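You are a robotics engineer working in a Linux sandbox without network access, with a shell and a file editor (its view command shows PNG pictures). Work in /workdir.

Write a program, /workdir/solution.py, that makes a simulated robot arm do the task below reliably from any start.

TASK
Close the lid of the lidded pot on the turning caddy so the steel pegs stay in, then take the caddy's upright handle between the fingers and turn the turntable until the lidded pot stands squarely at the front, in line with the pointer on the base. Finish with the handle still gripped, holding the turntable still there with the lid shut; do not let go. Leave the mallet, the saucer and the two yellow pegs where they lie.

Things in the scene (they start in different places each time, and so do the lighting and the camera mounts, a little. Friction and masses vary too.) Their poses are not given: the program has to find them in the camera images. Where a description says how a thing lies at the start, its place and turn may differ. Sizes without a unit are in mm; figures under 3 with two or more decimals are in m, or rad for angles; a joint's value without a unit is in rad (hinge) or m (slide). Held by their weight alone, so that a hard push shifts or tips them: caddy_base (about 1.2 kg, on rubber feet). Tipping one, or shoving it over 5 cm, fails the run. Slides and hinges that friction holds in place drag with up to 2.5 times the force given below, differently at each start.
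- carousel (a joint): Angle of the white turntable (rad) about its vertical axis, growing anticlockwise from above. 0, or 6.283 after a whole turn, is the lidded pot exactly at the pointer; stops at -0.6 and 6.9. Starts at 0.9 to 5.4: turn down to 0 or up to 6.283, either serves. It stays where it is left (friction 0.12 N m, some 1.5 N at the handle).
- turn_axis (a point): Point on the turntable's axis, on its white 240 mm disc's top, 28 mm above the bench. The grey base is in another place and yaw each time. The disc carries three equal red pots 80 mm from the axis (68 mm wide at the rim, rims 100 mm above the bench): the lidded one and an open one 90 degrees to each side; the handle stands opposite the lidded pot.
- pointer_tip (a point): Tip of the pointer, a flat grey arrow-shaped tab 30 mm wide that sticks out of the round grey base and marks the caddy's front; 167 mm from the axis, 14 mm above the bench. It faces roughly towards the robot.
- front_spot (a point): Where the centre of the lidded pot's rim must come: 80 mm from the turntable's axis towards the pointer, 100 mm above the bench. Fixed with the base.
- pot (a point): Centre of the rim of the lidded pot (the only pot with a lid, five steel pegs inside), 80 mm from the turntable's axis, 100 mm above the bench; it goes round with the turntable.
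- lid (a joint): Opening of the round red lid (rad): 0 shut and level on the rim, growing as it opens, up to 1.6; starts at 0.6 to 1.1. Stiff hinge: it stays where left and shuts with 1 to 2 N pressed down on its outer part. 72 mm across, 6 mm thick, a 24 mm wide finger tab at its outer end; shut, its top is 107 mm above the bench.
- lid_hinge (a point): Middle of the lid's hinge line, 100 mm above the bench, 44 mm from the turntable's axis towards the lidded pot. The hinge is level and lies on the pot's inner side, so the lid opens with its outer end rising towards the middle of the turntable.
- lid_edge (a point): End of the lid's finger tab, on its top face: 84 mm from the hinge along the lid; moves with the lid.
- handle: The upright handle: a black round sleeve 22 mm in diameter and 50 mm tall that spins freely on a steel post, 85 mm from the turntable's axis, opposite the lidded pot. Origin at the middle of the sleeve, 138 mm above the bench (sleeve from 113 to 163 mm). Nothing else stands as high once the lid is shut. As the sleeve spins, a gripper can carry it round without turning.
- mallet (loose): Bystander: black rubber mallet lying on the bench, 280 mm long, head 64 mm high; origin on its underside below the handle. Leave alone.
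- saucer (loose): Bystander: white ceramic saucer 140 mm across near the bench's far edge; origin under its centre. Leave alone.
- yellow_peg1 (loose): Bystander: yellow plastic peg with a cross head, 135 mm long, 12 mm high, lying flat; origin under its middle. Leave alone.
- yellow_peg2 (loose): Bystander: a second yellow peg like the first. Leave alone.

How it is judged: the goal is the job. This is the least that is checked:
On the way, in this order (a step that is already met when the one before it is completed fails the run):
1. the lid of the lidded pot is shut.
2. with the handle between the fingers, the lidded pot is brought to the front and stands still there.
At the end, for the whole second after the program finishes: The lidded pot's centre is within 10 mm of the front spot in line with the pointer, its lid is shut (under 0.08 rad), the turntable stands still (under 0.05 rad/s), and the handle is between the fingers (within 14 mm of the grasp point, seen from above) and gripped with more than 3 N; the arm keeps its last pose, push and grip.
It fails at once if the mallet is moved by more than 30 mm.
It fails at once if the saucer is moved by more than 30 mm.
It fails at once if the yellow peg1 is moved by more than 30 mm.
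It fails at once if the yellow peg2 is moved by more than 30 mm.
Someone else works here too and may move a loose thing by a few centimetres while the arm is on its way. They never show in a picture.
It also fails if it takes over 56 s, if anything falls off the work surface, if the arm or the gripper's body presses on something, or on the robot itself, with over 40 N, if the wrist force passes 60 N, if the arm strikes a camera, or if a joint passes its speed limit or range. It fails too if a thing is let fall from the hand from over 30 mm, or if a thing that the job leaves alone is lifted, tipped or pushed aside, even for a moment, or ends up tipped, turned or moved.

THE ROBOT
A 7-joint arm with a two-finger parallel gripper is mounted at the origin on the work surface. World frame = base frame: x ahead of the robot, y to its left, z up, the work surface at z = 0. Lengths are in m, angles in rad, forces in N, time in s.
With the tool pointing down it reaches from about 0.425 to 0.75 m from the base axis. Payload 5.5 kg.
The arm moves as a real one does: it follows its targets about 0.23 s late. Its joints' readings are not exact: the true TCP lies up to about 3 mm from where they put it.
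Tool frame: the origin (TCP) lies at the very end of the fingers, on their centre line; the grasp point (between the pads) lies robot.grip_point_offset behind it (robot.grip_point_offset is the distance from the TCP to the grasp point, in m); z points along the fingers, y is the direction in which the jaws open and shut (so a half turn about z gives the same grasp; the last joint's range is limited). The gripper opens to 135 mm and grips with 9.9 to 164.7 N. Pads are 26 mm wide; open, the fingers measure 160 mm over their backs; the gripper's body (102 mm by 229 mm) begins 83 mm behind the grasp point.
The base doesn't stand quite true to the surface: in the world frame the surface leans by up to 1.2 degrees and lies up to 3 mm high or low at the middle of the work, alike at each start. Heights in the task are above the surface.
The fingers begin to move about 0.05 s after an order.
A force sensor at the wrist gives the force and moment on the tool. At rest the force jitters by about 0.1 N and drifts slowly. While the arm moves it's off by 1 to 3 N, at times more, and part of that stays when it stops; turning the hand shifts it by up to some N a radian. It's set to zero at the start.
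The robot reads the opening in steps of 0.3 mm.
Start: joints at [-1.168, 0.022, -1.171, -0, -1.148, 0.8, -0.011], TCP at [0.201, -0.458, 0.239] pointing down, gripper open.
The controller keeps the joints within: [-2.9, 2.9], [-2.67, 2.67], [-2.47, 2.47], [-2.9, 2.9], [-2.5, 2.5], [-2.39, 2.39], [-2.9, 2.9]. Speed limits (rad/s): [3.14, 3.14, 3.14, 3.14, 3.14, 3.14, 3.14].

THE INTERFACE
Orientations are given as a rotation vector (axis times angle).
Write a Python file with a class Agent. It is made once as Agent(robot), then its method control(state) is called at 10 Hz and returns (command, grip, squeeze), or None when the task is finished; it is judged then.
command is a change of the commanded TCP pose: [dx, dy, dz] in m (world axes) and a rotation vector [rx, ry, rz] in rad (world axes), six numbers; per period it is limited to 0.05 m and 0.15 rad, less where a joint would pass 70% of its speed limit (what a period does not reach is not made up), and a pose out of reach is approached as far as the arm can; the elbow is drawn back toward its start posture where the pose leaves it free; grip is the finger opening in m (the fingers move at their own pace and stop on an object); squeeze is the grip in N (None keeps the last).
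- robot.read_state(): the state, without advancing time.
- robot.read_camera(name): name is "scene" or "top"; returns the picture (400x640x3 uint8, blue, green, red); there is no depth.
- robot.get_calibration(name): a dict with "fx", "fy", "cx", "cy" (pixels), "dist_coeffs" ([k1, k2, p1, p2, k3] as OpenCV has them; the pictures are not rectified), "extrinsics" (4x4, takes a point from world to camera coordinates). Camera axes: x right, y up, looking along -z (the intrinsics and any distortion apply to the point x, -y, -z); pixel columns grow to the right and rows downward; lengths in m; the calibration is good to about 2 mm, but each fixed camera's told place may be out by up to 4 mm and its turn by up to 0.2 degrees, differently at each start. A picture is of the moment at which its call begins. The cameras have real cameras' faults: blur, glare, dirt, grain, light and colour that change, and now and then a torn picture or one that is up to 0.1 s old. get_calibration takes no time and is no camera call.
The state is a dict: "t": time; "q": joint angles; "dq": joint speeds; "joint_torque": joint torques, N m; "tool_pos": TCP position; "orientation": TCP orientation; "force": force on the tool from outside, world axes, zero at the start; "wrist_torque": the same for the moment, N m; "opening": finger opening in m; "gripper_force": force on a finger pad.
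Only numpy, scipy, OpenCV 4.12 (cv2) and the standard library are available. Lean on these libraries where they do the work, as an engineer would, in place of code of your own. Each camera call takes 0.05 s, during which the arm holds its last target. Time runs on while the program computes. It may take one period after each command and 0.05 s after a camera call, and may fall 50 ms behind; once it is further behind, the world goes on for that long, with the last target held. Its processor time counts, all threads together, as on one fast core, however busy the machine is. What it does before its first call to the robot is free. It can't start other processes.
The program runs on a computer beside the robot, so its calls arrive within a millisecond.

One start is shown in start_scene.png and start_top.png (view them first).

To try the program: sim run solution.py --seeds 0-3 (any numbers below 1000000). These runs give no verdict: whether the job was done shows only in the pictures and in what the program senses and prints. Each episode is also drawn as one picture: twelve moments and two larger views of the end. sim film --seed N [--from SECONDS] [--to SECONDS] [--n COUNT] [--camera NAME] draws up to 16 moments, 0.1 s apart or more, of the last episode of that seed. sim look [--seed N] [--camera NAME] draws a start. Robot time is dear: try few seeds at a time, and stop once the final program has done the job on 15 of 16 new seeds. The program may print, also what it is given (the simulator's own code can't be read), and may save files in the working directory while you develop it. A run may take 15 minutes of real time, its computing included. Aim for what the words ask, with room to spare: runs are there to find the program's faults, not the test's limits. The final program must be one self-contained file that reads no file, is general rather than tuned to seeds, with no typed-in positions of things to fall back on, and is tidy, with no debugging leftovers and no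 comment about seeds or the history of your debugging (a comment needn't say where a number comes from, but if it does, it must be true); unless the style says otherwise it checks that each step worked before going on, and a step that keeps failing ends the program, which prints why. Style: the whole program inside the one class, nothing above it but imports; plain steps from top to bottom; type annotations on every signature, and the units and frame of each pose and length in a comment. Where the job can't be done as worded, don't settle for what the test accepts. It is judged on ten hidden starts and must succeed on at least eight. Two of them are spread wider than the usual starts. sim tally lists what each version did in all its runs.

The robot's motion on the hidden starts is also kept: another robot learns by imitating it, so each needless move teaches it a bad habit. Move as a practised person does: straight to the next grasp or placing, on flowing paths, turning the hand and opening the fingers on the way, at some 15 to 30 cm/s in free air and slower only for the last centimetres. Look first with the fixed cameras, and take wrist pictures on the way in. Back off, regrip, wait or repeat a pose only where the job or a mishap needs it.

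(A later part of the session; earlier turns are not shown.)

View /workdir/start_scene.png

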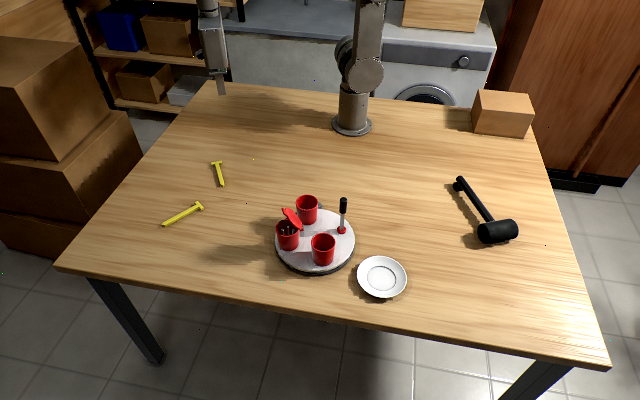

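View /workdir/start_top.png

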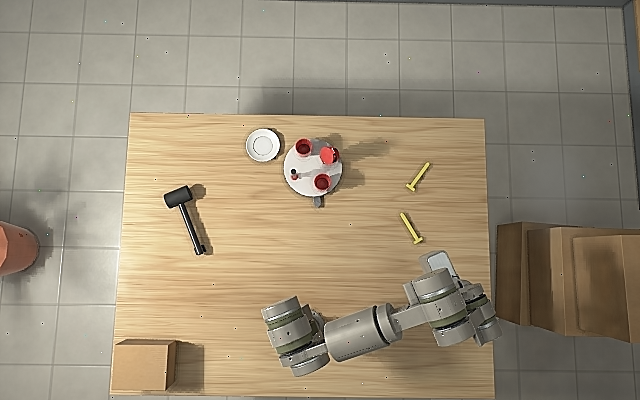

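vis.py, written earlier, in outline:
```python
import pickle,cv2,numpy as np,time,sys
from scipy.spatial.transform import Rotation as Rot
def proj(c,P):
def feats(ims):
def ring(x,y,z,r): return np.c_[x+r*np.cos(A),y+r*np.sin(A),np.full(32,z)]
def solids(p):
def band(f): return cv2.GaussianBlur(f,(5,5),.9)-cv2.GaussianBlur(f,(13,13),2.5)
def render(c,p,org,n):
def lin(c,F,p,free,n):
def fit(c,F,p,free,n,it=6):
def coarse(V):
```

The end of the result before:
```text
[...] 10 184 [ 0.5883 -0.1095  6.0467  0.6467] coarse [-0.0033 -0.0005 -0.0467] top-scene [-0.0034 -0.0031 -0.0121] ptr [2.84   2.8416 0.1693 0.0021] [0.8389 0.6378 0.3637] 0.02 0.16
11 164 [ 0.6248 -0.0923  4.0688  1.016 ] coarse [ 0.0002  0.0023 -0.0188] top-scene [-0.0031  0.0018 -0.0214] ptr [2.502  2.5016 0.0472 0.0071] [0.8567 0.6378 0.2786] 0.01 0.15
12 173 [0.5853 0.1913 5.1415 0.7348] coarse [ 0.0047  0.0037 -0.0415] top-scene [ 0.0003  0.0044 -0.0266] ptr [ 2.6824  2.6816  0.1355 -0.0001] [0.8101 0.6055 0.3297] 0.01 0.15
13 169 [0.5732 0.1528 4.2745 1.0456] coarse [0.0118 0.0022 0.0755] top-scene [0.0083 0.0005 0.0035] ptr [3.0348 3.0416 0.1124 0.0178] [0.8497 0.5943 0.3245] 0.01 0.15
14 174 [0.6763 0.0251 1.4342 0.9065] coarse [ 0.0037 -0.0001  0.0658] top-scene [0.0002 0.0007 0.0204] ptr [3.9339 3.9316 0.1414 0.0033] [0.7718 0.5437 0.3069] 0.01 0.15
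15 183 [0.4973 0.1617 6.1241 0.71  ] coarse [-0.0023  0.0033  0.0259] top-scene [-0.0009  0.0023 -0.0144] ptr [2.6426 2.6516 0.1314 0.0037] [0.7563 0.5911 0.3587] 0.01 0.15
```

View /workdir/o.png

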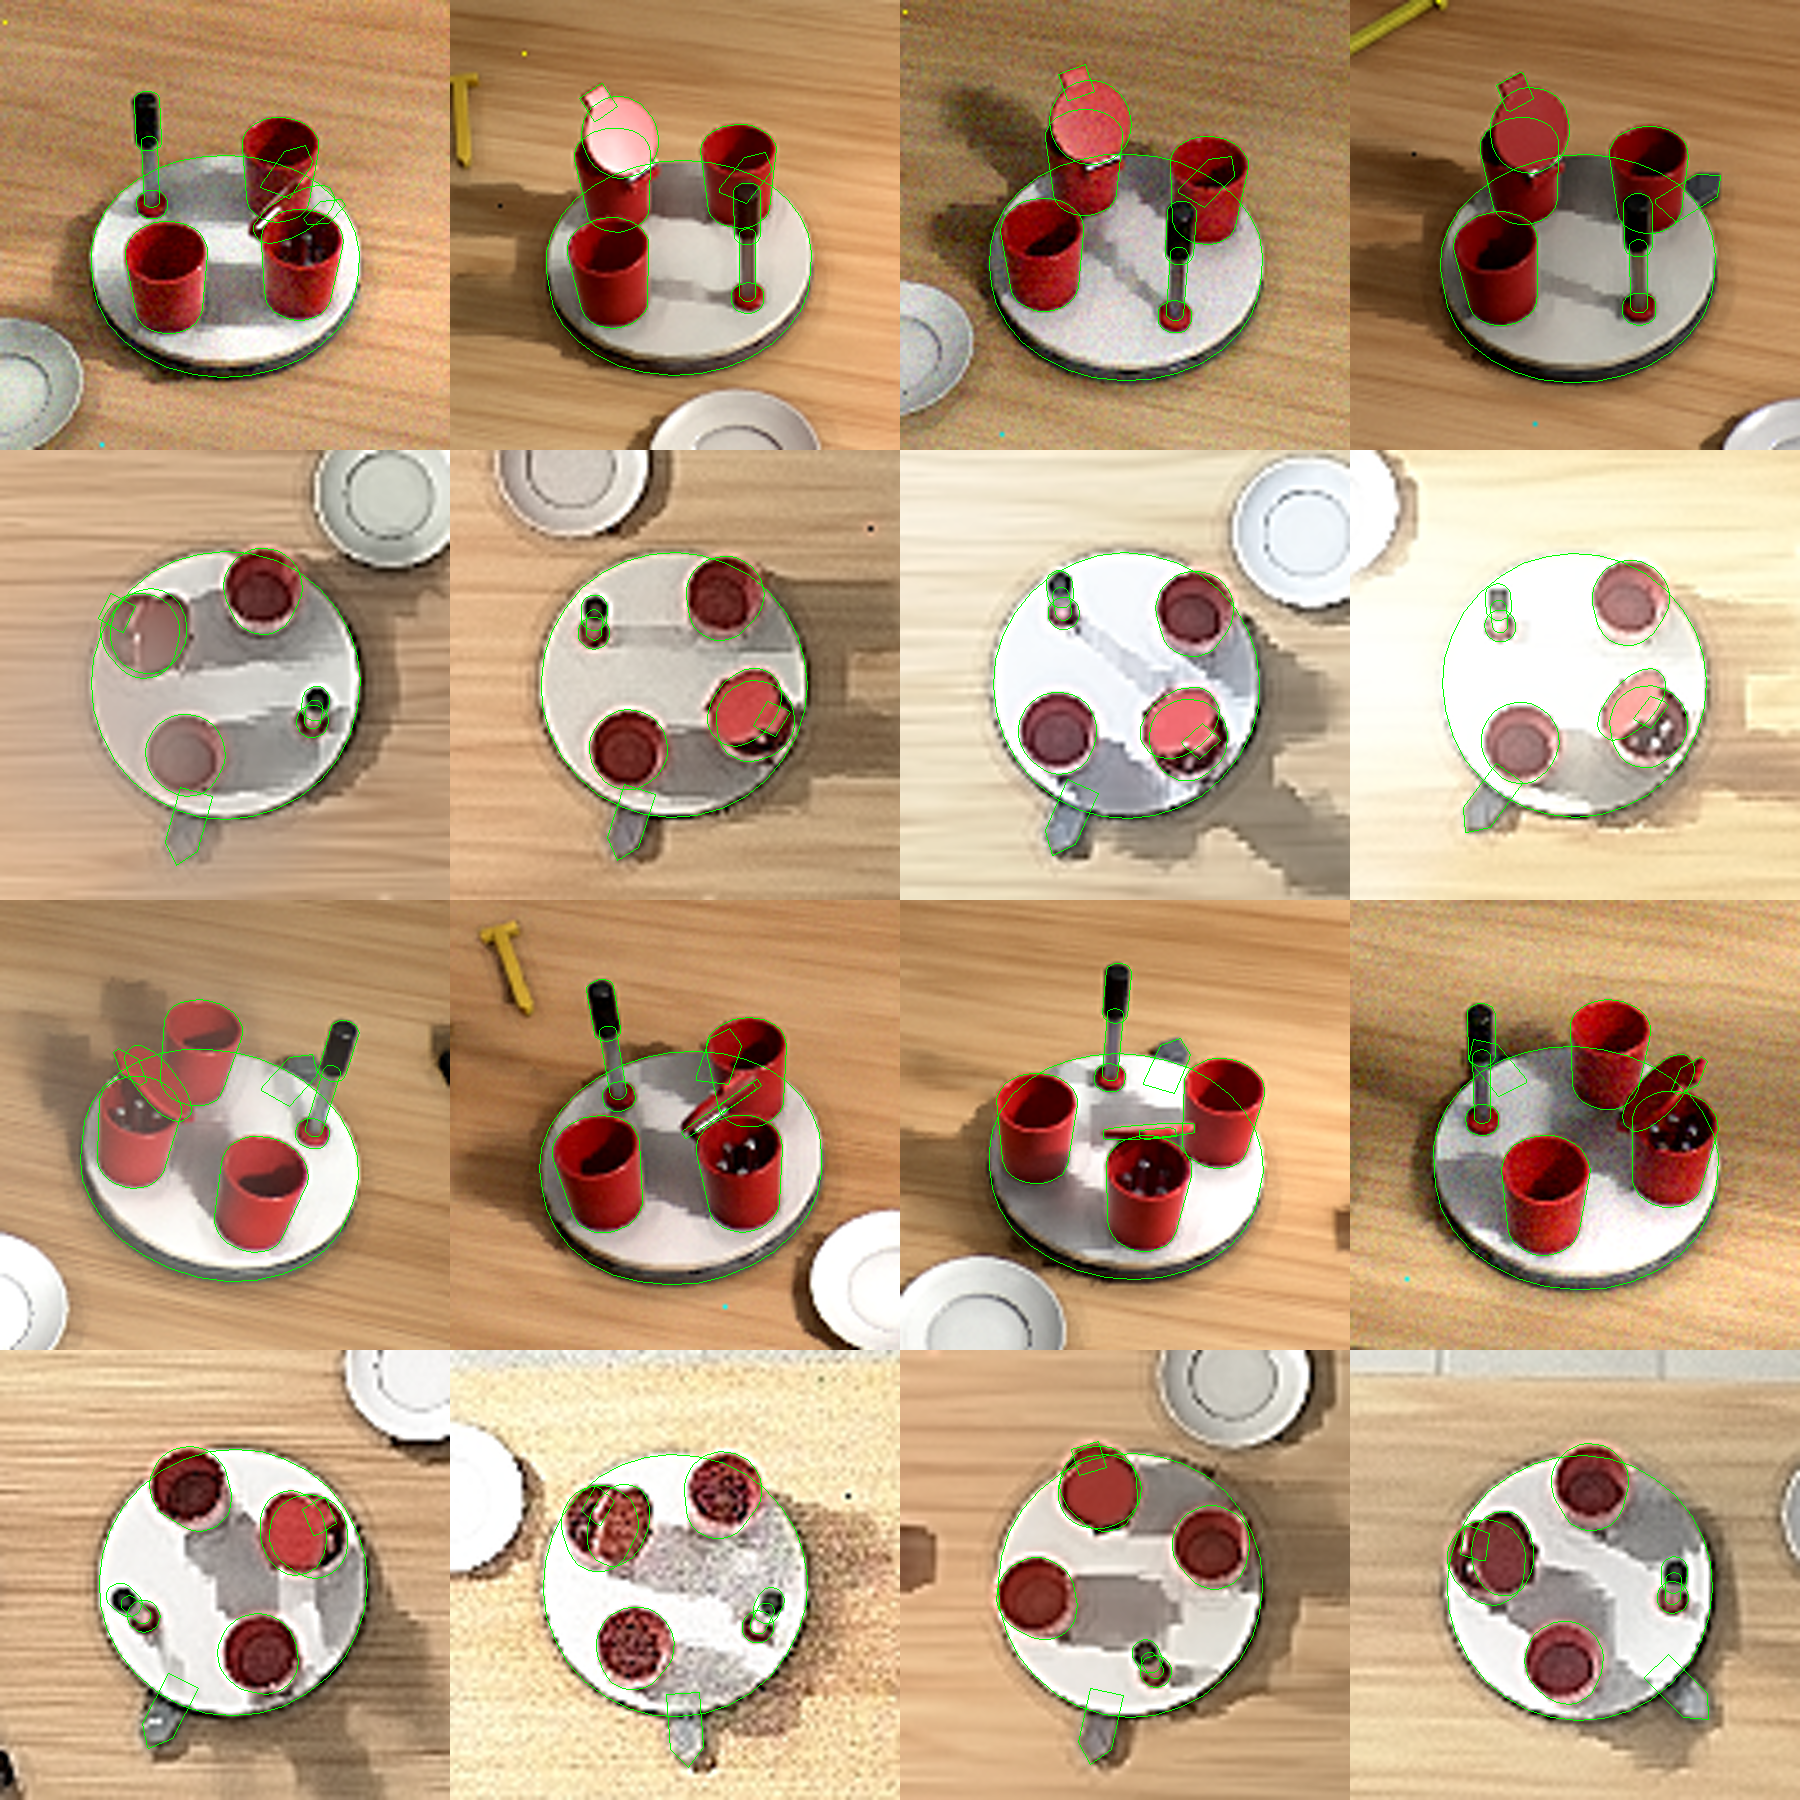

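```bash
cd /workdir; cat > dims.py <<'E'
from vis import *
o=pickle.load(open('fits.pk','rb'));R=[]
free=[0,1,2,3,6,7,8,9,11,14,15,17,18]
print([N[i] for i in free])
for s,(V,ps,pt) in o.items():
    p,q=fit(*V[0],ps,free,140,10);p2,_=fit(*V[1],pt,[0,1,2,4,6,7,13,17,18],100,10);R.append(np.r_[p[free],p2[[6,7,13,17,18]],(p2-p)[:3],p2[4]-pt[4]]);print(s,R[-1])
print(np.median(R,0),np.std(R,0),sep='\n')
E
python3 dims.py
```

```text
['x', 'y', 'th', 'lid', 'tx', 'ty', 'rb', 'rbase', 'rfoot', 'rpost', 'lc', 'rrim', 'rdisc']
0 [ 0.5917 -0.0283  1.1298  0.6556  0.0184  0.0036  0.0287  0.122   0.0131  0.0046  0.0315  0.0337  0.1195  0.0216 -0.0502  0.1535  0.0348  0.116   0.0175  0.0018  0.0036  0.0015]
1 [ 0.5783  0.2282  5.6666  0.8081  0.0188  0.0044  0.0283  0.1221  0.0129  0.005   0.0435  0.0335  0.1172  0.0275 -0.0301  0.1522  0.033   0.1183  0.0005  0.0096  0.0027  0.0064]
2 [ 0.6358 -0.0094  0.3995  0.9682  0.015  -0.0039  0.0282  0.121   0.0129  0.0047  0.0447  0.033   0.1191  0.0156 -0.0094  0.1495  0.0332  0.1188  0.009  -0.0032  0.0072  0.0086]
3 [ 0.5876 -0.1088  4.177   0.8105  0.0137 -0.0061  0.0281  0.1219  0.013   0.0033  0.0355  0.0332  0.1192  0.0102 -0.0311  0.1534  0.033   0.1169  0.0027 -0.0042  0.0029  0.0082]
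4 [ 0.5938  0.1087  0.2977  0.7912  0.0126  0.0004  0.0289  0.122   0.0127  0.0048  0.0418  0.0339  0.1196  0.0244 -0.0208  0.1498  0.0328  0.1177  0.0067 -0.001   0.0037  0.0153]
5 [ 0.6107 -0.0355  3.8663  0.7931  0.0115 -0.0031  0.0283  0.1215  0.0134  0.0033  0.0362  0.0337  0.1197  0.0156 -0.016   0.1528  0.0323  0.1199  0.0027  0.0025 -0.0048  0.0091]
6 [ 0.5439 -0.0347  2.448   0.899   0.0112 -0.0081  0.0279  0.1215  0.0132  0.0034  0.0358  0.0333  0.1194  0.0196 -0.0118  0.1479  0.0331  0.1186 -0.0009 -0.0028  0.0018  0.0096]
7 [ 0.5532  0.1122  4.9056  1.0602  0.0167  0.0041  0.0284  0.1222  0.0128  0.0037  0.0358  0.0336  0.1185  0.023  -0.0126  0.1439  0.0325  0.1185  0.0085 -0.0027  0.0028  0.0144]
8 [ 0.5773  0.1244  1.996   0.7454  0.0064 -0.0101  0.028   0.1212  0.0132  0.0045  0.0368  0.0329  0.1201  0.0281 -0.0359  0.1525  0.0331  0.1164  0.0011  0.0009 -0.0001  0.0102]
9 [ 0.6657 -0.1558  1.0121  1.0501  0.0144 -0.0089  0.0281  0.1216  0.0129  0.0046  0.0415  0.0331  0.1197  0.0188 -0.0177  0.1491  0.0318  0.1192  0.0082 -0.0019 -0.0014  0.0048]
10 [ 0.5883 -0.1091  6.0502  0.6905  0.0117 -0.0029  0.0277  0.1209  0.0125  0.0045  0.04    0.0331  0.1187  0.0237 -0.0226  0.1488  0.0331  0.1185 -0.0013 -0.0024 -0.0001  0.0118]
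11 [ 0.6244 -0.0914  4.0659  1.0495  0.016  -0.001   0.0281  0.1218  0.0129  0.0041  0.0362  0.0335  0.1191  0.0176 -0.0331  0.1495  0.0325  0.1195 -0.0003  0.0015  0.0003  0.0102]
12 [ 0.5848  0.193   5.1417  0.7403  0.013  -0.0019  0.0278  0.1213  0.013   0.0049  0.0359  0.0335  0.118   0.0275 -0.025   0.1488  0.0323  0.1193  0.0023  0.004  -0.0069  0.0073]
13 [ 0.5729  0.154   4.2737  1.0679  0.0153 -0.0056  0.0283  0.122   0.0131  0.0052  0.0359  0.0332  0.1193  0.0217 -0.016   0.1513  0.0332  0.1193  0.0099  0.0011  0.0037  0.0092]
14 [ 0.6763  0.0261  1.4341  0.8899  0.0107 -0.0037  0.0281  0.1218  0.0128  0.004   0.0353  0.0336  0.1199  0.0176 -0.0193  0.1512  0.0328  0.1192  0.0017  0.0008  0.002   0.0012]
15 [ 0.4968  0.1626  6.1091  0.706   0.0143 -0.0036  0.0281  0.1223  0.0127  0.005   0.0526  0.0333  0.1189  0.0261 -0.0148  0.1465  0.0327  0.1193  0.0007  0.0026  0.001   0.0056]
[ 0.588   0.0083  3.9661  0.8093  0.014  -0.0034  0.0281  0.1218  0.0129  0.0045  0.0362  0.0334  0.1193  0.0217 -0.0201  0.1497  0.0329  0.1187  0.0025  0.0009  0.0019  0.0088]
[0.043  0.1177 1.9832 0.1382 0.003  0.0043 0.0003 0.0004 0.0002 0.0006 0.005  0.0003 0.0007 0.0049 0.0105 0.0025 0.0006 0.0011 0.005  0.0033 0.0033 0.0038]
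```

```bash
cd /workdir; cat > solution.py <<'E'
from collections.abc import Generator

import cv2
import numpy as np
from scipy.interpolate import BSpline
from scipy.ndimage import gaussian_filter1d
from scipy.spatial.transform import Rotation


class Agent:
    """Shuts the pot's lid, then turns the caddy by its handle until that pot is at the pointer.

    Units: m, rad, N, s. Frames:
      world  the robot's base frame; headings are anticlockwise from its x axis;
      disc   origin on the bench under the turntable's axis, z up that axis, x to the lidded pot;
      lid    origin at the hinge, x along the lid to its tab, z out of its top face.
    """

    Command = tuple[np.ndarray, float, float]  # pose change (world; m, rad), opening (m), squeeze (N)
    Motion = Generator[Command, None, None]
    Step = Generator[Command, None, bool]  # a motion that tells whether it worked

    PERIOD = 0.1  # s
    ATTEMPTS = 3

    # The caddy (m, disc frame).
    POT_RADIUS = 0.080
    HANDLE_RADIUS = 0.085
    HINGE = np.array([0.044, 0.0, 0.100])
    LID_TOP = 0.107

    # The hand.
    CLEAR_HEIGHT = 0.215  # m, disc frame: TCP height that clears the open lid and the handle
    GRIP_HEIGHT = 0.140  # m, disc frame: height of the grasp point on the sleeve
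    TIP_HALF_WIDTH = 0.013  # m
    OPEN_WIDTH = 0.065  # m
    SQUEEZE = 20.0  # N
    PRESS_FORCE = 8.0  # N, more than the hinge's friction can resist
    TRAVEL_SPEED = 0.28  # m/s
    TURN_SPEED = 0.10  # m/s at the handle
    TOUCH_SPEED = 0.015  # m/s
    ACCELERATION = 0.5  # m/s^2

    # Entries of the fitted model: the axis as each camera places it (world x, y; m), the headings
    # of lidded pot and pointer, the lid's opening, and the bench's lean about world x and y (rad).
    AXIS = {"scene": [0, 1], "top": [2, 3]}
    POT, POINTER, LID, LEAN = 4, 5, 6, [7, 8]
    FIT_STEP = np.array([0.001] * 4 + [0.012, 0.012, 0.03, 0.012, 0.012])  # about 1 mm each
    WINDOW = {"scene": 140, "top": 100}  # pixels, side of the patch around the caddy

    def __init__(self, robot: object) -> None:
        cv2.setNumThreads(1)
        self.robot = robot
        self.calibration = {camera: robot.get_calibration(camera) for camera in self.AXIS}
        self.state = robot.read_state()
        self.target = np.array(self.state["tool_pos"])  # commanded TCP (m, world)
        self.opening = float(self.state["opening"])  # commanded opening (m)
        self.model = np.zeros(len(self.FIT_STEP))
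        self.job = self.do_job()

    def control(self, state: dict) -> Command | None:
        self.state = state
        try:
            return next(self.job, None)
        except RuntimeError as reason:
            print(f"Stopped: {reason}")
            return None

    # ---- The job ----

    def do_job(self) -> Motion:
        self.find_caddy()
        yield from self.shut_lid()
        yield from self.grip_handle()
        yield from self.turn_to_front()

    def find_caddy(self) -> None:
        views = {camera: self.look(camera, 3) for camera in self.AXIS}
        self.search_pots(views)
        self.model[[self.POINTER, self.LID]] = np.pi, 0.85
        self.fit(views, [0, 1, 2, 3, self.POT], 5)
        self.search_pointer(views["top"])
        self.fit(views, list(range(len(self.model))), 4)

    def shut_lid(self) -> Step:
        self.opening = 0.0
        stroke = [self.HINGE + self.lid_rotation(a).apply([0.062, 0, 0.007]) - [self.TIP_HALF_WIDTH, 0, 0]
                  for a in (1.3, 0.9, 0.5, 0.12)]
        stroke[0][2] += 0.01
        above = self.to_world(np.array([stroke[0][0] - 0.005, 0, self.CLEAR_HEIGHT]))
        lead_in = above + 0.06 * (self.target - above) / np.linalg.norm(self.target - above)
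        speeds = [self.TRAVEL_SPEED] * 3 + [0.12, 0.10, 0.08, self.TOUCH_SPEED]
        yield from self.follow([lead_in, above, *self.to_world(np.array(stroke))], speeds, self.hand_turn())
        floor = self.LID_TOP - 0.012
        while self.state["force"][2] < self.PRESS_FORCE:
            if self.target[2] < floor:
                return False
            yield self.command(self.target - [0, 0, self.TOUCH_SPEED * self.PERIOD])
        return True

    def grip_handle(self) -> Step:
        x, z = -self.HANDLE_RADIUS, self.GRIP_HEIGHT - self.robot.grip_point_offset
        yield self.command(self.state["tool_pos"] + [0, 0, 0.004])
        way = self.to_world(np.array([[0.085, 0, 0.145], [0.0, 0, 0.145], [x + 0.03, 0, z], [x, 0, z]]))
        yield from self.follow(list(way), [0.2, 0.2, 0.2, 0.1, 0.02], opening=self.OPEN_WIDTH)
        yield from self.hold(2)
        self.opening = 0.0
        yield from self.hold(10)
        return True

    def turn_to_front(self) -> Step:
        self.fit({"scene": self.look("scene", 3)}, [0, 1, self.POT], 4)
        start = self.model[self.POT]
        angle = self.wrap(self.model[self.POINTER] - start)
        handle = np.array([-self.HANDLE_RADIUS, 0, self.GRIP_HEIGHT])
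        offset = self.target - self.to_world(handle)
        arc = np.linspace(0, abs(angle) * self.HANDLE_RADIUS, 100)
        limit = np.r_[np.full(99, self.TURN_SPEED), 0]
        for s in self.pace(arc, limit):
            self.model[self.POT] = start + angle * s / arc[-1]
            yield self.command(self.to_world(handle) + offset)
        yield from self.hold(6)
        self.fit({"scene": self.look("scene", 3)}, [0, 1, self.POT], 4)
        return True

    # ---- Moving ----

    def command(self, position: np.ndarray, turn: np.ndarray = np.zeros(3)) -> Command:
        change = np.r_[position - self.target, turn]
        self.target = position
        return change, self.opening, self.SQUEEZE

    def hold(self, periods: int) -> Motion:
        for _ in range(periods):
            yield self.command(self.target)

    def hand_turn(self) -> np.ndarray:
        now = Rotation.from_rotvec(self.state["orientation"])
        options = [(Rotation.from_euler("xz", [np.pi, self.model[self.POT] + flip]) * now.inv()).as_rotvec()
                   for flip in (0, np.pi)]
        return min(options, key=np.linalg.norm)

    def follow(self, corners: list, speeds: list, turn: np.ndarray = np.zeros(3), opening: float = 0.0) -> Motion:
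        knots = np.r_[0, 0, np.linspace(0, 1, len(corners)), 1, 1]
        curve = BSpline(knots, np.array([self.target, *corners]), 2)
        u = np.linspace(0, 1, 400)
        points, tangent = curve(u), curve(u, 1)
        arc = np.r_[0, np.cumsum(np.linalg.norm(np.diff(points, axis=0), axis=1))]
        radius = np.linalg.norm(tangent, axis=1) ** 3 / (np.linalg.norm(np.cross(tangent, curve(u, 2)), axis=1) + 1e-12)
        limit = np.minimum(BSpline(knots, speeds, 2)(u), np.sqrt(self.ACCELERATION * radius) + 0.01)
        turned = 0.0
        for s in self.pace(arc, limit):
            share = np.sin(np.pi / 2 * min(s / (0.8 * arc[-1]), 1))
            if s > 0.015:
                self.opening = opening
            yield self.command(curve(np.interp(s, arc, u)), turn * (share - turned))
            turned = share

    def pace(self, arc: np.ndarray, limit: np.ndarray) -> np.ndarray:
        limit = np.r_[0, limit[1:]]
        speed = np.sqrt(np.min(limit**2 + 2 * self.ACCELERATION * np.abs(arc[:, None] - arc), axis=1))
        times = np.r_[0, np.cumsum(2 * np.diff(arc) / (speed[1:] + speed[:-1]))]
        return np.interp(np.linspace(0, times[-1], int(times[-1] / self.PERIOD) + 2)[1:], times, arc)

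    # ---- Geometry ----

    @staticmethod
    def wrap(angle: float) -> float:
        return (angle + np.pi) % (2 * np.pi) - np.pi

    @staticmethod
    def lid_rotation(angle: float) -> Rotation:
        return Rotation.from_rotvec([0, -angle, 0])

    def attitude(self, model: np.ndarray, heading: float) -> np.ndarray:
        return Rotation.from_euler("zxy", [heading, *model[self.LEAN]]).as_matrix()

    def to_world(self, points: np.ndarray) -> np.ndarray:
        x, y = np.mean([self.model[entries] for entries in self.AXIS.values()], axis=0)
        return points @ self.attitude(self.model, self.model[self.POT]).T + [x, y, y * self.model[self.LEAN[0]]]

    def project(self, camera: str, points: np.ndarray) -> np.ndarray:
        c = self.calibration[camera]
        x, y, z = np.moveaxis(points @ c["extrinsics"][:3, :3].T + c["extrinsics"][:3, 3], -1, 0)
        return np.stack([c["cx"] - c["fx"] * x / z, c["cy"] + c["fy"] * y / z], axis=-1)

    # ---- Seeing ----

    def look(self, camera: str, count: int) -> np.ndarray:
        picture = np.median([self.robot.read_camera(camera) for _ in range(count)], axis=0)
        blue, green, red = cv2.split(picture.astype(np.float32))
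        return cv2.merge([np.clip((red - 2 * green + blue) / (red + 20), -0.1, 0.6),
                          np.clip((blue - green) / (red + 20), -0.35, 0.1),
                          -0.25 * np.log(red + 20)])

    def sample(self, camera: str, view: np.ndarray, x: np.ndarray, y: np.ndarray, z: float) -> np.ndarray:
        pixels = self.project(camera, np.stack([x, y, np.full_like(x, z)], axis=-1))
        return cv2.remap(view, pixels.astype(np.float32), None, cv2.INTER_LINEAR)

    def search_pots(self, views: dict) -> None:
        cell, half = 0.005, 27
        x, y = np.mgrid[0.2:0.95:cell, -0.6:0.6:cell]
        red = sum(np.clip(self.sample(camera, view, x, y, 0.075)[..., 0], 0, 0.3) for camera, view in views.items())
        dx, dy = np.mgrid[-half:half + 1, -half:half + 1] * cell
        found = []
        for heading in np.arange(0, 2 * np.pi, 0.15):
            pots = sum(np.hypot(dx - self.POT_RADIUS * np.cos(a), dy - self.POT_RADIUS * np.sin(a)) < 0.035
                       for a in heading + np.array([-0.5, 0, 0.5]) * np.pi).astype(np.float32)
            _, score, _, (j, i) = cv2.minMaxLoc(cv2.matchTemplate(red, pots - pots.mean(), cv2.TM_CCORR))
            found.append((score, heading, x[i + half, 0], y[0, j + half]))
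        _, self.model[self.POT], *axis = max(found)
        for entries in self.AXIS.values():
            self.model[entries] = axis

    def search_pointer(self, view: np.ndarray) -> float:
        x, y = self.model[self.AXIS["top"]]
        headings, radii = np.pi + np.arange(-1.9, 1.9, 0.01), np.linspace(0.132, 0.155, 7)[:, None]
        ring = self.sample("top", view, x + radii * np.cos(headings), y + radii * np.sin(headings), 0.014)
        grey = gaussian_filter1d(ring[..., 1].mean(axis=0), 5)
        contrast = grey[25:-25] - np.maximum(grey[:-50], grey[50:])
        self.model[self.POINTER] = headings[25 + contrast.argmax()]
        return float(contrast.max())

    CIRCLE = np.exp(1j * np.linspace(0, 2 * np.pi, 32, endpoint=False))

    def cone(self, x: float, y: float, heights: tuple, radii: tuple) -> np.ndarray:
        rings = np.outer(radii, self.CIRCLE).ravel()
        return np.column_stack([x + rings.real, y + rings.imag, np.repeat(heights, len(self.CIRCLE))])

    def render(self, camera: str, model: np.ndarray, corner: np.ndarray) -> np.ndarray:
        red, grey, black = (255, 255, 0), (0, 255, 0), (0, 255, 255)
        pot, handle = self.POT_RADIUS, -self.HANDLE_RADIUS
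        pointer = np.array([[x, y, z] for x, w in ((0.1, 0.015), (0.15, 0.015), (0.167, 0)) for y in (-w, w) for z in (0.009, 0.014)])
        tab = np.array([[x, y, z] for x in (0.06, 0.084) for y in (-0.012, 0.012) for z in (0.001, 0.007)])
        lid = self.cone(0.036, 0, (0.001, 0.007), (0.036, 0.036))
        fixed = [(pointer, grey), (self.cone(0, 0, (0.004, 0.028), (0.122, 0.1195)), grey)]
        carried = [(self.cone(x, y, (0.028, 0.1), (0.028, 0.0335)), red) for x, y in ((pot, 0), (0, pot), (0, -pot))]
        carried += [(self.cone(handle, 0, (0.028, 0.036), (0.013, 0.013)), red),
                    (self.cone(handle, 0, (0.036, 0.113), (0.006, 0.006)), grey),
                    (self.cone(handle, 0, (0.113, 0.163), (0.011, 0.011)), black)]
        carried += [(self.lid_rotation(model[self.LID]).apply(part) + self.HINGE, red) for part in (lid, tab)]
        axis = np.r_[model[self.AXIS[camera]], 0]
        base, disc = self.attitude(model, model[self.POINTER]), self.attitude(model, model[self.POT])
        towards_camera = self.calibration[camera]["extrinsics"][2, :3] @ disc
        carried.sort(key=lambda solid: solid[0].mean(axis=0) @ towards_camera)
        size = self.WINDOW[camera]
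        canvas = np.zeros((4 * size, 4 * size, 3), np.uint8)
        for solids, attitude in ((fixed, base), (carried, disc)):
            for points, colour in solids:
                pixels = (self.project(camera, points @ attitude.T + axis) - corner + 0.5) * 4 - 0.5
                cv2.fillConvexPoly(canvas, cv2.convexHull(np.rint(pixels * 16).astype(np.int32)), colour, shift=4)
        return self.edges(cv2.resize(canvas, (size, size), interpolation=cv2.INTER_AREA).astype(np.float32) / 255)

    @staticmethod
    def edges(patch: np.ndarray) -> np.ndarray:
        return cv2.GaussianBlur(patch, (5, 5), 0.9) - cv2.GaussianBlur(patch, (13, 13), 2.5)

    @staticmethod
    def local_mean(patch: np.ndarray) -> np.ndarray:
        return cv2.GaussianBlur(patch, (0, 0), 4)

    def crop(self, camera: str, view: np.ndarray) -> tuple:
        size = self.WINDOW[camera]
        corner = np.rint(self.project(camera, np.r_[self.model[self.AXIS[camera]], 0.06])).astype(int) - size // 2
        u, v = corner = np.clip(corner, 0, np.array(view.shape[1::-1]) - size)
        return self.edges(view[v:v + size, u:u + size]), corner

    def fit(self, views: dict, free: list, rounds: int) -> None:
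        for _ in range(rounds):
            normal, gradient = np.eye(len(free)), np.zeros(len(free))
            for camera, view in views.items():
                seen, corner = self.crop(camera, view)
                drawn = self.render(camera, self.model, corner)
                gain = np.maximum(self.local_mean(seen * drawn), 0) / (self.local_mean(drawn**2) + 1e-4)
                error = seen - gain * drawn
                weight = 1 / np.sqrt(self.local_mean(error**2) + 0.004**2)
                slopes = np.array([(gain * weight * (self.render(camera, self.model + step, corner)
                                                     - self.render(camera, self.model - step, corner))).ravel() / 2
                                   for step in np.diag(self.FIT_STEP)[free]])
                normal += slopes @ slopes.T
                gradient += slopes @ (weight * error).ravel()
            self.model[free] += np.clip(np.linalg.solve(normal, gradient), -5, 5) * self.FIT_STEP[free]
E
cat > devtail.py <<'E'

import pickle, os
np.set_printoptions(precision=4,suppress=True,linewidth=200)
Base=Agent
class Tap:
    def __init__(s,r): s.r=r; s.ims=[]
    def __getattr__(s,k): return getattr(s.r,k)
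    def read_camera(s,c):
        im=s.r.read_camera(c); s.ims.append((s.r.read_state()['t'],c,im)); return im
class Agent(Base):
    def __init__(s,r):
        super().__init__(Tap(r)); s.log=[]; s.fits=[]
    def fit(s,v,f,n,*a,**k):
        b=s.model.copy(); o=super().fit(v,f,n,*a,**k); t=s.robot.read_state()['t']; s.fits.append((t,b,s.model.copy(),s.robot.read_state()))
        print('fit t=%.1f'%t,s.model if t<3 else 'delta %s err %.4f'%((s.model-b)[[0,1,4]],s.wrap(s.model[5]-s.model[4])),o); return o
    def control(s,st):
        c=super().control(st); s.log.append((st,s.target.copy(),s.opening,s.model.copy()))
        if c is None:
            key='%.5f'%s.calibration['top']['extrinsics'][0,3]; print('KEY',key)
            pickle.dump(dict(log=s.log,ims=s.robot.ims,cal=s.calibration,fits=s.fits),open(f'runs/{key}.pk','wb'))
        return c
E
cat > go.sh <<'E'
mkdir -p runs; cat solution.py devtail.py $2 > dev.py; sim run dev.py --seeds $1 | tee out.txt | grep -v -E 'KEY|printed:' | sed 's/peaks (.*)://'
awk '/^seed/{s=$2} /KEY/{print s,$2}' out.txt | tr -d : | while read s k; do mv -- runs/$k.pk runs/s$s.pk; done
E
cat > show.py <<'E'
import pickle,sys,numpy as np
np.set_printoptions(precision=1,suppress=True,linewidth=200,floatmode='fixed')
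d=pickle.load(open(f'runs/s{sys.argv[1]}.pk','rb'));a,b=(map(float,sys.argv[2:4]) if len(sys.argv)>2 else (0,99))
for st,t,o,m in d['log']:
  if a<=st['t']<=b: print('%.2f'%st['t'],t*1e3,st['tool_pos']*1e3,'F',st['force'],'o %.0f %.1f g %.1f'%(o*1e3,st['opening']*1e3,st['gripper_force']),st['q'])
E
bash go.sh 0-1; python3 show.py 0; ls pics
```

```text
seed 0: ran (12.53 s, 0.43 s of it while the program computed)
   {'wrist_N': 20.65, 'joint_speed': 0.37}
    fit t=0.5 [ 0.5924 -0.0294  0.6057 -0.0273  1.1375  3.1416  0.85    0.      0.    ] None
    fit t=0.6 [ 0.5918 -0.0283  0.6054 -0.026   1.1316  2.8689  0.9749  0.0165  0.0065] None
    fit t=8.7 delta [-0.0005  0.     -0.0182] err 1.7555 None
    fit t=11.2 delta [ 0.0053  0.0038 -0.0979] err 0.0979 None
seed 1: ran (13.63 s, 0.43 s of it while the program computed)
   {'wrist_N': 20.03, 'joint_speed': 0.21}
    fit t=0.5 [0.5789 0.227  0.5766 0.2358 5.677  3.1416 0.85   0.     0.    ] None
    fit t=0.6 [ 0.5791  0.2276  0.5766  0.2365  5.6696  3.3728  0.8008  0.0117 -0.0033] None
    fit t=9.3 delta [-0.      0.0001 -0.0339] err -2.2629 None
    fit t=12.3 delta [ 0.0015 -0.0033  0.0648] err -0.0648 None
seed 0 drawn, picture: /workdir/pics/film_18_0.png
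seed 1 drawn, picture: /workdir/pics/film_18_1.png
2 run
0.00 [ 204.8 -453.1  237.7] [ 200.9 -457.5  238.0] F [0.0 0.0 0.0] o 0 135.2 g 0.0 [-1.2  0.0 -1.2  0.0 -1.1  0.8 -0.0]
0.71 [ 208.7 -448.8  237.5] [ 200.9 -457.5  238.0] F [-0.1 -0.1  0.1] o 0 130.7 g 0.0 [-1.2  0.0 -1.2  0.0 -1.1  0.8 -0.0]
0.81 [ 215.9 -440.9  237.1] [ 201.7 -457.2  238.4] F [-0.6 -1.0 -0.3] o 0 113.3 g 0.0 [-1.2  0.0 -1.2  0.0 -1.1  0.8 -0.0]
0.91 [ 227.0 -428.6  236.5] [ 204.6 -454.7  239.3] F [-0.3 -1.1 -0.2] o 0 93.4 g 0.0 [-1.2  0.0 -1.2  0.0 -1.1  0.8  0.0]
1.01 [ 241.6 -412.4  235.7] [ 209.1 -448.5  238.8] F [-0.2 -0.2 -0.4] o 0 73.1 g 0.0 [-1.1  0.0 -1.2  0.0 -1.2  0.8  0.0]
1.11 [ 259.0 -393.0  234.7] [ 216.6 -440.5  238.3] F [-0.4 -0.3 -0.1] o 0 53.1 g 0.0 [-1.1 -0.0 -1.2  0.0 -1.2  0.8  0.1]
1.21 [ 277.5 -372.6  233.7] [ 227.4 -428.9  237.7] F [ 0.2  0.3 -0.4] o 0 32.8 g 0.0 [-1.1 -0.0 -1.2  0.0 -1.2  0.8  0.2]
1.31 [ 295.9 -352.2  232.7] [ 241.4 -413.9  237.0] F [-1.8 -0.1 -0.5] o 0 12.6 g 0.0 [-1.1 -0.0 -1.2  0.0 -1.2  0.8  0.2]
1.41 [ 314.4 -331.7  231.7] [ 257.7 -396.3  236.2] F [-0.2  0.6 -0.5] o 0 1.6 g 0.0 [-1.0 -0.1 -1.2  0.0 -1.2  0.8  0.3]
1.51 [ 332.8 -311.3  230.6] [ 275.3 -377.1  235.3] F [ 1.1  0.2 -0.5] o 0 0.3 g 0.0 [-1.0 -0.1 -1.3  0.0 -1.2  0.8  0.5]
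1.61 [ 351.2 -290.9  229.6] [ 293.4 -357.2  234.3] F [0.5 1.2 0.9] o 0 0.3 g 0.0 [-0.9 -0.1 -1.3  0.0 -1.2  0.8  0.6]
1.71 [ 369.7 -270.4  228.6] [ 311.8 -337.0  233.3] F [ 1.3  0.2 -0.2] o 0 0.3 g 0.0 [-0.8 -0.1 -1.3  0.0 -1.2  0.7  0.7]
1.81 [ 388.1 -250.0  227.6] [ 330.1 -316.7  232.2] F [ 0.2  0.4 -0.7] o 0 0.3 g 0.0 [-0.8 -0.1 -1.3  0.0 -1.2  0.7  0.8]
1.91 [ 406.6 -229.5  226.5] [ 348.4 -296.2  231.3] F [ 1.4 -0.9 -0.1] o 0 0.3 g 0.0 [-0.7 -0.1 -1.3  0.0 -1.2  0.7  0.9]
2.01 [ 425.0 -209.1  225.5] [ 365.7 -275.0  231.3] F [ 1.8 -1.1  0.3] o 0 0.3 g 0.0 [-0.7 -0.1 -1.3  0.0 -1.2  0.7  1.0]
2.11 [ 443.4 -188.7  224.5] [ 381.5 -252.9  229.4] F [ 0.5 -0.0 -0.1] o 0 0.3 g 0.0 [-0.6 -0.1 -1.3  0.0 -1.2  0.7  1.1]
2.21 [ 461.9 -168.2  223.5] [ 399.9 -232.8  227.5] F [-0.7 -0.7 -0.1] o 0 0.3 g 0.0 [-0.5 -0.1 -1.3  0.0 -1.2  0.7  1.2]
2.31 [ 480.3 -147.8  222.4] [ 419.8 -213.5  226.5] F [0.7 0.4 1.1] o 0 0.3 g 0.0 [-0.5 -0.1 -1.3  0.0 -1.2  0.7  1.3]
2.41 [ 498.8 -127.3  221.4] [ 439.3 -193.8  225.6] F [ 2.0 -0.7 -0.2] o 0 0.3 g 0.0 [-0.4 -0.0 -1.3  0.0 -1.2  0.7  1.4]
2.51 [ 517.2 -106.9  220.4] [ 457.5 -173.3  224.7] F [ 0.1 -1.4 -0.9] o 0 0.3 g 0.0 [-0.4 -0.0 -1.2  0.0 -1.2  0.8  1.5]
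2.61 [535.7 -86.5 219.4] [ 475.9 -153.0  223.8] F [ 0.9 -1.1 -0.4] o 0 0.3 g 0.0 [-0.3  0.0 -1.2  0.0 -1.1  0.8  1.6]
2.71 [554.1 -66.0 218.4] [ 494.3 -132.6  222.9] F [ 0.9  0.0 -0.8] o 0 0.3 g 0.0 [-0.3  0.0 -1.2  0.0 -1.1  0.8  1.7]
2.81 [572.4 -45.7 217.3] [ 512.7 -112.3  222.1] F [ 1.5 -0.8 -0.4] o 0 0.3 g 0.0 [-0.2  0.1 -1.2  0.0 -1.1  0.8  1.7]
2.91 [588.4 -28.0 216.4] [531.1 -91.9 221.2] F [ 1.7 -1.4 -0.3] o 0 0.3 g 0.0 [-0.2  0.1 -1.1  0.0 -1.1  0.8  1.8]
3.01 [601.0 -14.0 215.2] [549.5 -71.6 220.4] F [ 0.0 -2.1  0.4] o 0 0.3 g 0.0 [-0.1  0.2 -1.1  0.0 -1.1  0.8  1.9]
3.11 [609.8  -4.0 210.5] [567.0 -52.2 219.5] F [ 2.5  0.5 -0.1] o 0 0.3 g 0.0 [-0.1  0.2 -1.0  0.0 -1.1  0.8  1.9]
3.21 [614.6   2.0 202.4] [582.5 -34.8 218.4] F [ 1.4 -1.0  0.2] o 0 0.3 g 0.0 [-0.1  0.2 -1.0  0.0 -1.0  0.9  1.9]
3.31 [616.3   4.7 190.4] [595.0 -20.4 216.0] F [ 2.4 -1.1  0.2] o 0 0.3 g 0.0 [-0.0  0.3 -1.0  0.0 -1.0  0.9  2.0]
3.41 [617.9   8.5 175.8] [604.5  -9.5 211.1] F [ 1.1 -0.6  1.0] o 0 0.3 g 0.0 [-0.0  0.3 -0.9  0.0 -1.0  0.9  2.0]
3.51 [620.6  14.6 165.5] [609.4  -2.1 203.2] F [ 2.4 -0.3 -1.4] o 0 0.3 g 0.0 [-0.0  0.3 -0.9  0.0 -1.0  0.9  2.0]
3.61 [624.0  22.1 158.5] [613.2   3.2 195.1] F [ 1.1 -0.5 -0.2] o 0 0.3 g 0.0 [-0.0  0.3 -1.0  0.0 -1.0  0.9  2.0]
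3.71 [627.2  29.1 152.1] [617.6   8.4 182.8] F [ 1.4 -1.7 -0.2] o 0 0.3 g 0.0 [ 0.0  0.3 -1.0  0.0 -1.0  0.9  2.0]
3.81 [630.1  35.5 145.9] [620.5  14.4 171.5] F [ 1.5 -1.2 -0.8] o 0 0.3 g 0.0 [ 0.0  0.3 -1.0  0.0 -1.0  0.8  2.0]
3.91 [632.5  40.8 139.7] [623.6  21.2 162.5] F [ 1.8 -0.7 -0.6] o 0 0.3 g 0.0 [ 0.0  0.4 -1.0  0.0 -1.0  0.8  2.0]
4.01 [634.3  44.7 133.7] [626.7  27.9 155.2] F [ 1.1 -0.5  2.1] o 0 0.3 g 0.8 [ 0.0  0.4 -1.0  0.0 -1.0  0.8  2.0]
4.11 [635.5  47.6 128.6] [629.6  34.1 148.4] F [ 1.7 -0.8  2.5] o 0 0.3 g 0.8 [ 0.0  0.4 -1.0  0.0 -1.0  0.8  2.1]
4.21 [636.5  49.7 124.4] [632.1  39.4 141.9] F [ 2.1 -0.2  2.4] o 0 0.3 g 0.8 [ 0.1  0.4 -1.0  0.0 -0.9  0.8  2.1]
4.31 [637.2  51.3 121.1] [633.8  42.8 136.0] F [ 1.5 -0.1  1.7] o 0 0.3 g 0.8 [ 0.1  0.4 -1.0 -0.0 -0.9  0.8  2.1]
4.41 [637.7  52.4 118.6] [635.2  45.9 130.7] F [ 1.2 -0.2  1.6] o 0 0.3 g 0.7 [ 0.1  0.4 -1.0 -0.0 -0.9  0.8  2.1]
4.51 [638.1  53.3 116.6] [636.1  48.2 126.3] F [ 1.7 -2.0  0.7] o 0 0.3 g 0.6 [ 0.1  0.4 -1.0 -0.0 -0.9  0.8  2.1]
4.61 [638.3  54.0 115.0] [636.8  49.9 122.8] F [ 1.2 -2.0  0.8] o 0 0.3 g 0.6 [ 0.1  0.4 -1.0 -0.0 -0.9  0.8  2.1]
4.71 [638.3  54.0 113.5] [637.3  51.2 120.0] F [ 0.7 -2.4  1.0] o 0 0.3 g 0.6 [ 0.1  0.4 -1.0 -0.0 -0.9  0.8  2.1]
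4.81 [638.3  54.0 112.0] [637.8  52.3 117.8] F [ 0.6 -2.3  0.8] o 0 0.3 g 0.6 [ 0.1  0.4 -1.0 -0.0 -0.9  0.8  2.1]
4.91 [638.3  54.0 110.5] [638.1  52.9 116.0] F [ 1.0 -2.0  0.9] o 0 0.3 g 0.5 [ 0.1  0.4 -1.0 -0.0 -0.9  0.8  2.1]
5.01 [638.3  54.0 109.0] [638.3  53.2 114.4] F [ 0.8 -1.7  1.1] o 0 0.3 g 0.6 [ 0.1  0.4 -1.0 -0.0 -0.9  0.8  2.1]
5.11 [638.3  54.0 107.5] [638.4  53.5 112.9] F [ 0.3 -0.5  1.2] o 0 0.3 g 0.6 [ 0.1  0.4 -1.0 -0.0 -0.9  0.8  2.1]
5.21 [638.3  54.0 106.0] [638.5  53.6 111.4] F [0.8 0.1 1.3] o 0 0.3 g 0.7 [ 0.1  0.4 -1.0 -0.0 -0.9  0.8  2.1]
5.31 [638.3  54.0 104.5] [638.7  53.6 109.9] F [1.3 0.3 1.1] o 0 0.3 g 0.7 [ 0.1  0.4 -1.0 -0.0 -0.9  0.8  2.1]
5.41 [638.8  53.7 112.8] [638.8  53.7 108.8] F [-0.9  2.2 12.2] o 0 0.3 g 6.1 [ 0.1  0.4 -1.0 -0.0 -0.9  0.8  2.1]
5.51 [638.5  53.2 115.2] [639.1  53.7 108.5] F [-2.1  0.3 20.4] o 0 0.3 g 10.1 [ 0.1  0.4 -1.0 -0.0 -0.9  0.8  2.1]
5.61 [637.5  51.0 122.1] [639.1  53.7 108.5] F [-2.2  0.4 20.4] o 0 0.3 g 10.1 [ 0.1  0.4 -1.0 -0.0 -0.9  0.8  2.1]
5.71 [634.6  44.9 132.2] [639.3  53.6 108.8] F [-2.8 -3.8  8.3] o 65 0.3 g 4.1 [ 0.1  0.4 -1.0 -0.0 -0.9  0.8  2.1]
5.81 [629.5  34.1 140.3] [640.4  53.7 111.0] F [ 2.0 -0.5 -0.4] o 65 4.8 g 0.0 [ 0.1  0.4 -1.0 -0.0 -0.9  0.8  2.1]
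5.91 [622.2  18.6 144.6] [638.1  52.1 115.9] F [ 2.0 -0.2 -0.9] o 65 22.2 g 0.0 [ 0.1  0.4 -1.0 -0.0 -0.9  0.8  2.1]
6.01 [613.8   0.7 144.8] [633.9  45.4 124.6] F [1.6 0.5 0.5] o 65 42.2 g 0.0 [ 0.1  0.4 -1.0 -0.0 -0.9  0.8  2.1]
6.11 [605.5 -16.9 143.6] [630.6  34.2 135.4] F [ 1.3  0.0 -0.2] o 65 60.2 g 0.0 [ 0.0  0.4 -1.0 -0.0 -0.9  0.8  2.1]
6.21 [597.6 -33.6 141.3] [624.8  19.2 144.2] F [ 1.3 -1.0  1.7] o 65 64.4 g 0.0 [ 0.0  0.4 -1.0 -0.0 -1.0  0.8  2.0]
6.31 [590.5 -48.6 137.8] [614.1   2.4 145.6] F [-0.2 -1.6  0.2] o 65 65.0 g 0.0 [-0.0  0.3 -1.0 -0.0 -1.0  0.8  2.0]
6.41 [584.4 -61.3 133.7] [606.9 -14.7 144.5] F [ 1.2 -0.9  0.1] o 65 65.0 g 0.0 [-0.0  0.3 -1.1 -0.0 -1.0  0.8  2.0]
6.51 [579.4 -72.1 130.9] [599.4 -30.9 142.0] F [-0.3 -1.6 -0.2] o 65 65.0 g 0.0 [-0.1  0.3 -1.1 -0.0 -1.0  0.8  2.0]
6.61 [575.2 -80.9 129.2] [592.4 -45.6 138.7] F [ 0.8 -1.3 -0.1] o 65 65.0 g 0.0 [-0.1  0.3 -1.1 -0.0 -1.0  0.7  1.9]
6.71 [571.9 -88.0 128.2] [586.3 -58.5 135.3] F [ 2.0 -1.2  0.6] o 65 65.0 g 0.0 [-0.1  0.3 -1.1 -0.0 -1.0  0.7  1.9]
6.81 [569.2 -93.6 127.6] [581.1 -69.4 132.6] F [ 1.4 -1.8 -0.3] o 65 65.0 g 0.0 [-0.1  0.2 -1.2 -0.0 -1.0  0.7  1.9]
6.91 [567.1 -98.0 127.3] [576.7 -78.5 130.7] F [ 0.6 -0.7  0.4] o 65 65.0 g 0.0 [-0.1  0.2 -1.2 -0.0 -1.0  0.7  1.9]
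7.01 [ 565.5 -101.5  127.1] [573.2 -86.0 129.4] F [ 1.1 -1.2  0.3] o 65 65.0 g 0.0 [-0.2  0.2 -1.2 -0.0 -1.0  0.7  1.9]
7.11 [ 564.2 -104.1  127.0] [570.3 -92.0 128.6] F [ 1.0 -0.6  0.2] o 65 65.0 g 0.0 [-0.2  0.2 -1.2 -0.0 -1.0  0.7  1.8]
7.21 [ 563.3 -106.2  127.0] [568.1 -96.8 128.1] F [ 1.1 -0.8  0.1] o 65 65.0 g 0.0 [-0.2  0.2 -1.2 -0.0 -1.0  0.7  1.8]
7.31 [ 563.3 -106.2  127.0] [ 566.3 -100.5  127.9] F [ 1.4 -0.9 -0.0] o 65 65.0 g 0.0 [-0.2  0.2 -1.2 -0.0 -1.0  0.7  1.8]
7.41 [ 563.3 -106.2  127.0] [ 564.9 -103.4  127.7] F [ 1.0 -0.8  0.2] o 65 65.0 g 0.0 [-0.2  0.2 -1.2 -0.0 -1.0  0.7  1.8]
7.51 [ 563.3 -106.2  127.0] [ 564.0 -105.2  127.6] F [ 1.2 -0.7 -0.2] o 0 65.0 g 0.0 [-0.2  0.2 -1.2 -0.0 -1.0  0.7  1.8]
7.61 [ 563.3 -106.2  127.0] [ 563.7 -106.0  127.6] F [ 1.4 -0.8 -0.1] o 0 60.5 g 0.0 [-0.2  0.2 -1.2 -0.0 -1.0  0.7  1.8]
7.71 [ 563.3 -106.2  127.0] [ 563.5 -106.3  127.6] F [ 1.3 -0.7 -0.0] o 0 43.1 g 0.0 [-0.2  0.2 -1.2 -0.0 -1.0  0.7  1.8]
7.81 [ 563.3 -106.2  127.0] [ 563.8 -106.6  127.6] F [ 9.9 -4.7 -1.7] o 0 23.2 g 2.2 [-0.2  0.2 -1.2 -0.0 -1.0  0.7  1.8]
7.91 [ 563.3 -106.2  127.0] [ 563.7 -106.5  127.5] F [ 1.3 -0.3  1.2] o 0 21.6 g 20.0 [-0.2  0.2 -1.2 -0.0 -1.0  0.7  1.8]
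8.01 [ 563.3 -106.2  127.0] [ 563.7 -106.5  127.5] F [ 1.3 -0.4  1.5] o 0 21.6 g 20.0 [-0.2  0.2 -1.2 -0.0 -1.0  0.7  1.8]
8.11 [ 563.3 -106.2  127.0] [ 563.7 -106.5  127.5] F [ 1.5 -0.4  1.3] o 0 21.6 g 20.0 [-0.2  0.2 -1.2 -0.0 -1.0  0.7  1.8]
8.21 [ 563.3 -106.2  127.0] [ 563.7 -106.5  127.5] F [ 1.4 -0.3  1.5] o 0 21.6 g 20.0 [-0.2  0.2 -1.2 -0.0 -1.0  0.7  1.8]
8.31 [ 563.3 -106.2  127.0] [ 563.7 -106.5  127.5] F [ 1.3 -0.4  1.4] o 0 21.6 g 20.0 [-0.2  0.2 -1.2 -0.0 -1.0  0.7  1.8]
8.41 [ 563.3 -106.2  127.0] [ 563.7 -106.5  127.5] F [ 1.3 -0.4  1.4] o 0 21.6 g 20.0 [-0.2  0.2 -1.2 -0.0 -1.0  0.7  1.8]
8.51 [ 565.6 -107.3  127.0] [ 563.7 -106.5  127.5] F [ 1.4 -0.3  1.3] o 0 21.6 g 20.0 [-0.2  0.2 -1.2 -0.0 -1.0  0.7  1.8]
8.82 [ 572.4 -110.0  126.9] [ 563.7 -106.6  127.5] F [1.5 0.5 1.2] o 0 21.6 g 20.0 [-0.2  0.2 -1.2 -0.0 -1.0  0.7  1.8]
8.93 [ 581.9 -112.8  126.8] [ 563.6 -106.7  127.5] F [2.6 5.5 0.3] o 0 21.6 g 20.0 [-0.2  0.2 -1.2 -0.0 -1.0  0.7  1.8]
9.03 [ 591.8 -114.4  126.7] [ 564.5 -107.5  127.5] F [-1.2  4.8  1.0] o 0 21.6 g 20.0 [-0.2  0.2 -1.2 -0.0 -1.0  0.7  1.8]
9.12 [ 601.7 -114.9  126.6] [ 569.2 -109.5  127.6] F [-3.1  0.4  0.2] o 0 21.6 g 20.0 [-0.2  0.2 -1.2 -0.0 -1.0  0.7  1.8]
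9.22 [ 611.6 -114.2  126.5] [ 578.1 -112.1  127.6] F [-2.9 -1.1 -2.5] o 0 21.6 g 20.0 [-0.2  0.3 -1.2 -0.0 -1.0  0.7  1.8]
9.32 [ 621.4 -112.4  126.5] [ 588.7 -114.3  127.6] F [-2.1 -0.0 -0.5] o 0 21.6 g 20.0 [-0.2  0.3 -1.1 -0.0 -1.0  0.7  1.8]
9.43 [ 630.9 -109.4  126.5] [ 598.8 -116.3  127.5] F [-1.7  4.1  1.8] o 0 21.6 g 20.0 [-0.2  0.3 -1.1 -0.0 -1.0  0.7  1.8]
9.53 [ 640.0 -105.4  126.5] [ 608.7 -117.0  127.5] F [-2.6  2.6  2.3] o 0 21.6 g 20.0 [-0.2  0.3 -1.1 -0.0 -1.0  0.8  1.8]
9.62 [ 648.5 -100.3  126.5] [ 618.5 -116.0  127.6] F [-1.5 -2.5  3.2] o 0 21.6 g 20.0 [-0.2  0.4 -1.0 -0.0 -1.0  0.8  1.8]
9.72 [656.4 -94.2 126.6] [ 629.1 -113.5  127.7] F [-1.2 -6.7  1.5] o 0 21.6 g 20.0 [-0.2  0.4 -1.0 -0.0 -0.9  0.8  1.8]
9.82 [663.6 -87.3 126.7] [ 638.6 -109.7  127.8] F [ 0.2 -7.0  2.2] o 0 21.6 g 20.0 [-0.2  0.4 -1.0 -0.0 -0.9  0.8  1.8]
9.93 [669.8 -79.6 126.7] [ 647.5 -105.0  127.8] F [ 0.4 -6.9  1.8] o 0 21.6 g 20.0 [-0.2  0.4 -1.0 -0.0 -0.9  0.8  1.8]
10.03 [675.2 -71.1 126.8] [655.7 -99.3 127.9] F [ 1.1 -6.3  1.3] o 0 21.6 g 20.0 [-0.2  0.5 -0.9 -0.0 -0.9  0.8  1.9]
10.12 [679.5 -62.2 127.0] [663.2 -92.6 128.0] F [ 2.1 -6.8  1.6] o 0 21.6 g 20.0 [-0.1  0.5 -0.9 -0.0 -0.9  0.9  1.9]
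10.22 [682.0 -55.3 127.1] [669.9 -85.1 128.2] F [ 1.6 -6.4  2.5] o 0 21.6 g 20.0 [-0.1  0.5 -0.9 -0.0 -0.9  0.9  1.9]
10.32 [682.7 -52.8 127.1] [675.6 -77.0 128.3] F [ 3.6 -6.7  2.1] o 0 21.6 g 20.0 [-0.1  0.5 -0.9 -0.0 -0.9  0.9  1.9]
10.43 [682.7 -52.8 127.1] [680.1 -69.0 128.4] F [ 4.2 -5.9  2.1] o 0 21.6 g 20.0 [-0.1  0.5 -0.9 -0.0 -0.9  0.9  1.9]
10.53 [682.7 -52.8 127.1] [683.0 -62.9 128.5] F [ 4.5 -5.7  2.0] o 0 21.6 g 20.0 [-0.1  0.5 -0.8 -0.0 -0.9  0.9  1.9]
10.62 [682.7 -52.8 127.1] [684.5 -59.5 128.5] F [ 4.8 -5.7  1.8] o 0 21.6 g 20.0 [-0.1  0.5 -0.8 -0.0 -0.9  0.9  1.9]
10.72 [682.7 -52.8 127.1] [685.1 -58.0 128.5] F [ 4.5 -5.9  1.7] o 0 21.6 g 20.0 [-0.1  0.5 -0.8 -0.0 -0.9  0.9  1.9]
10.82 [682.7 -52.8 127.1] [685.3 -57.4 128.6] F [ 4.4 -5.9  1.6] o 0 21.6 g 20.0 [-0.1  0.5 -0.8 -0.0 -0.9  0.9  1.9]
10.93 [682.7 -52.8 127.1] [685.4 -57.2 128.6] F [ 4.3 -5.7  1.5] o 0 21.6 g 20.0 [-0.1  0.5 -0.8 -0.0 -0.9  0.9  1.9]
11.03 [682.7 -52.8 127.1] [685.5 -57.1 128.6] F [ 4.3 -5.6  1.5] o 0 21.6 g 20.0 [-0.1  0.5 -0.8 -0.0 -0.9  0.9  1.9]
film_18_0.png
film_18_1.png
```

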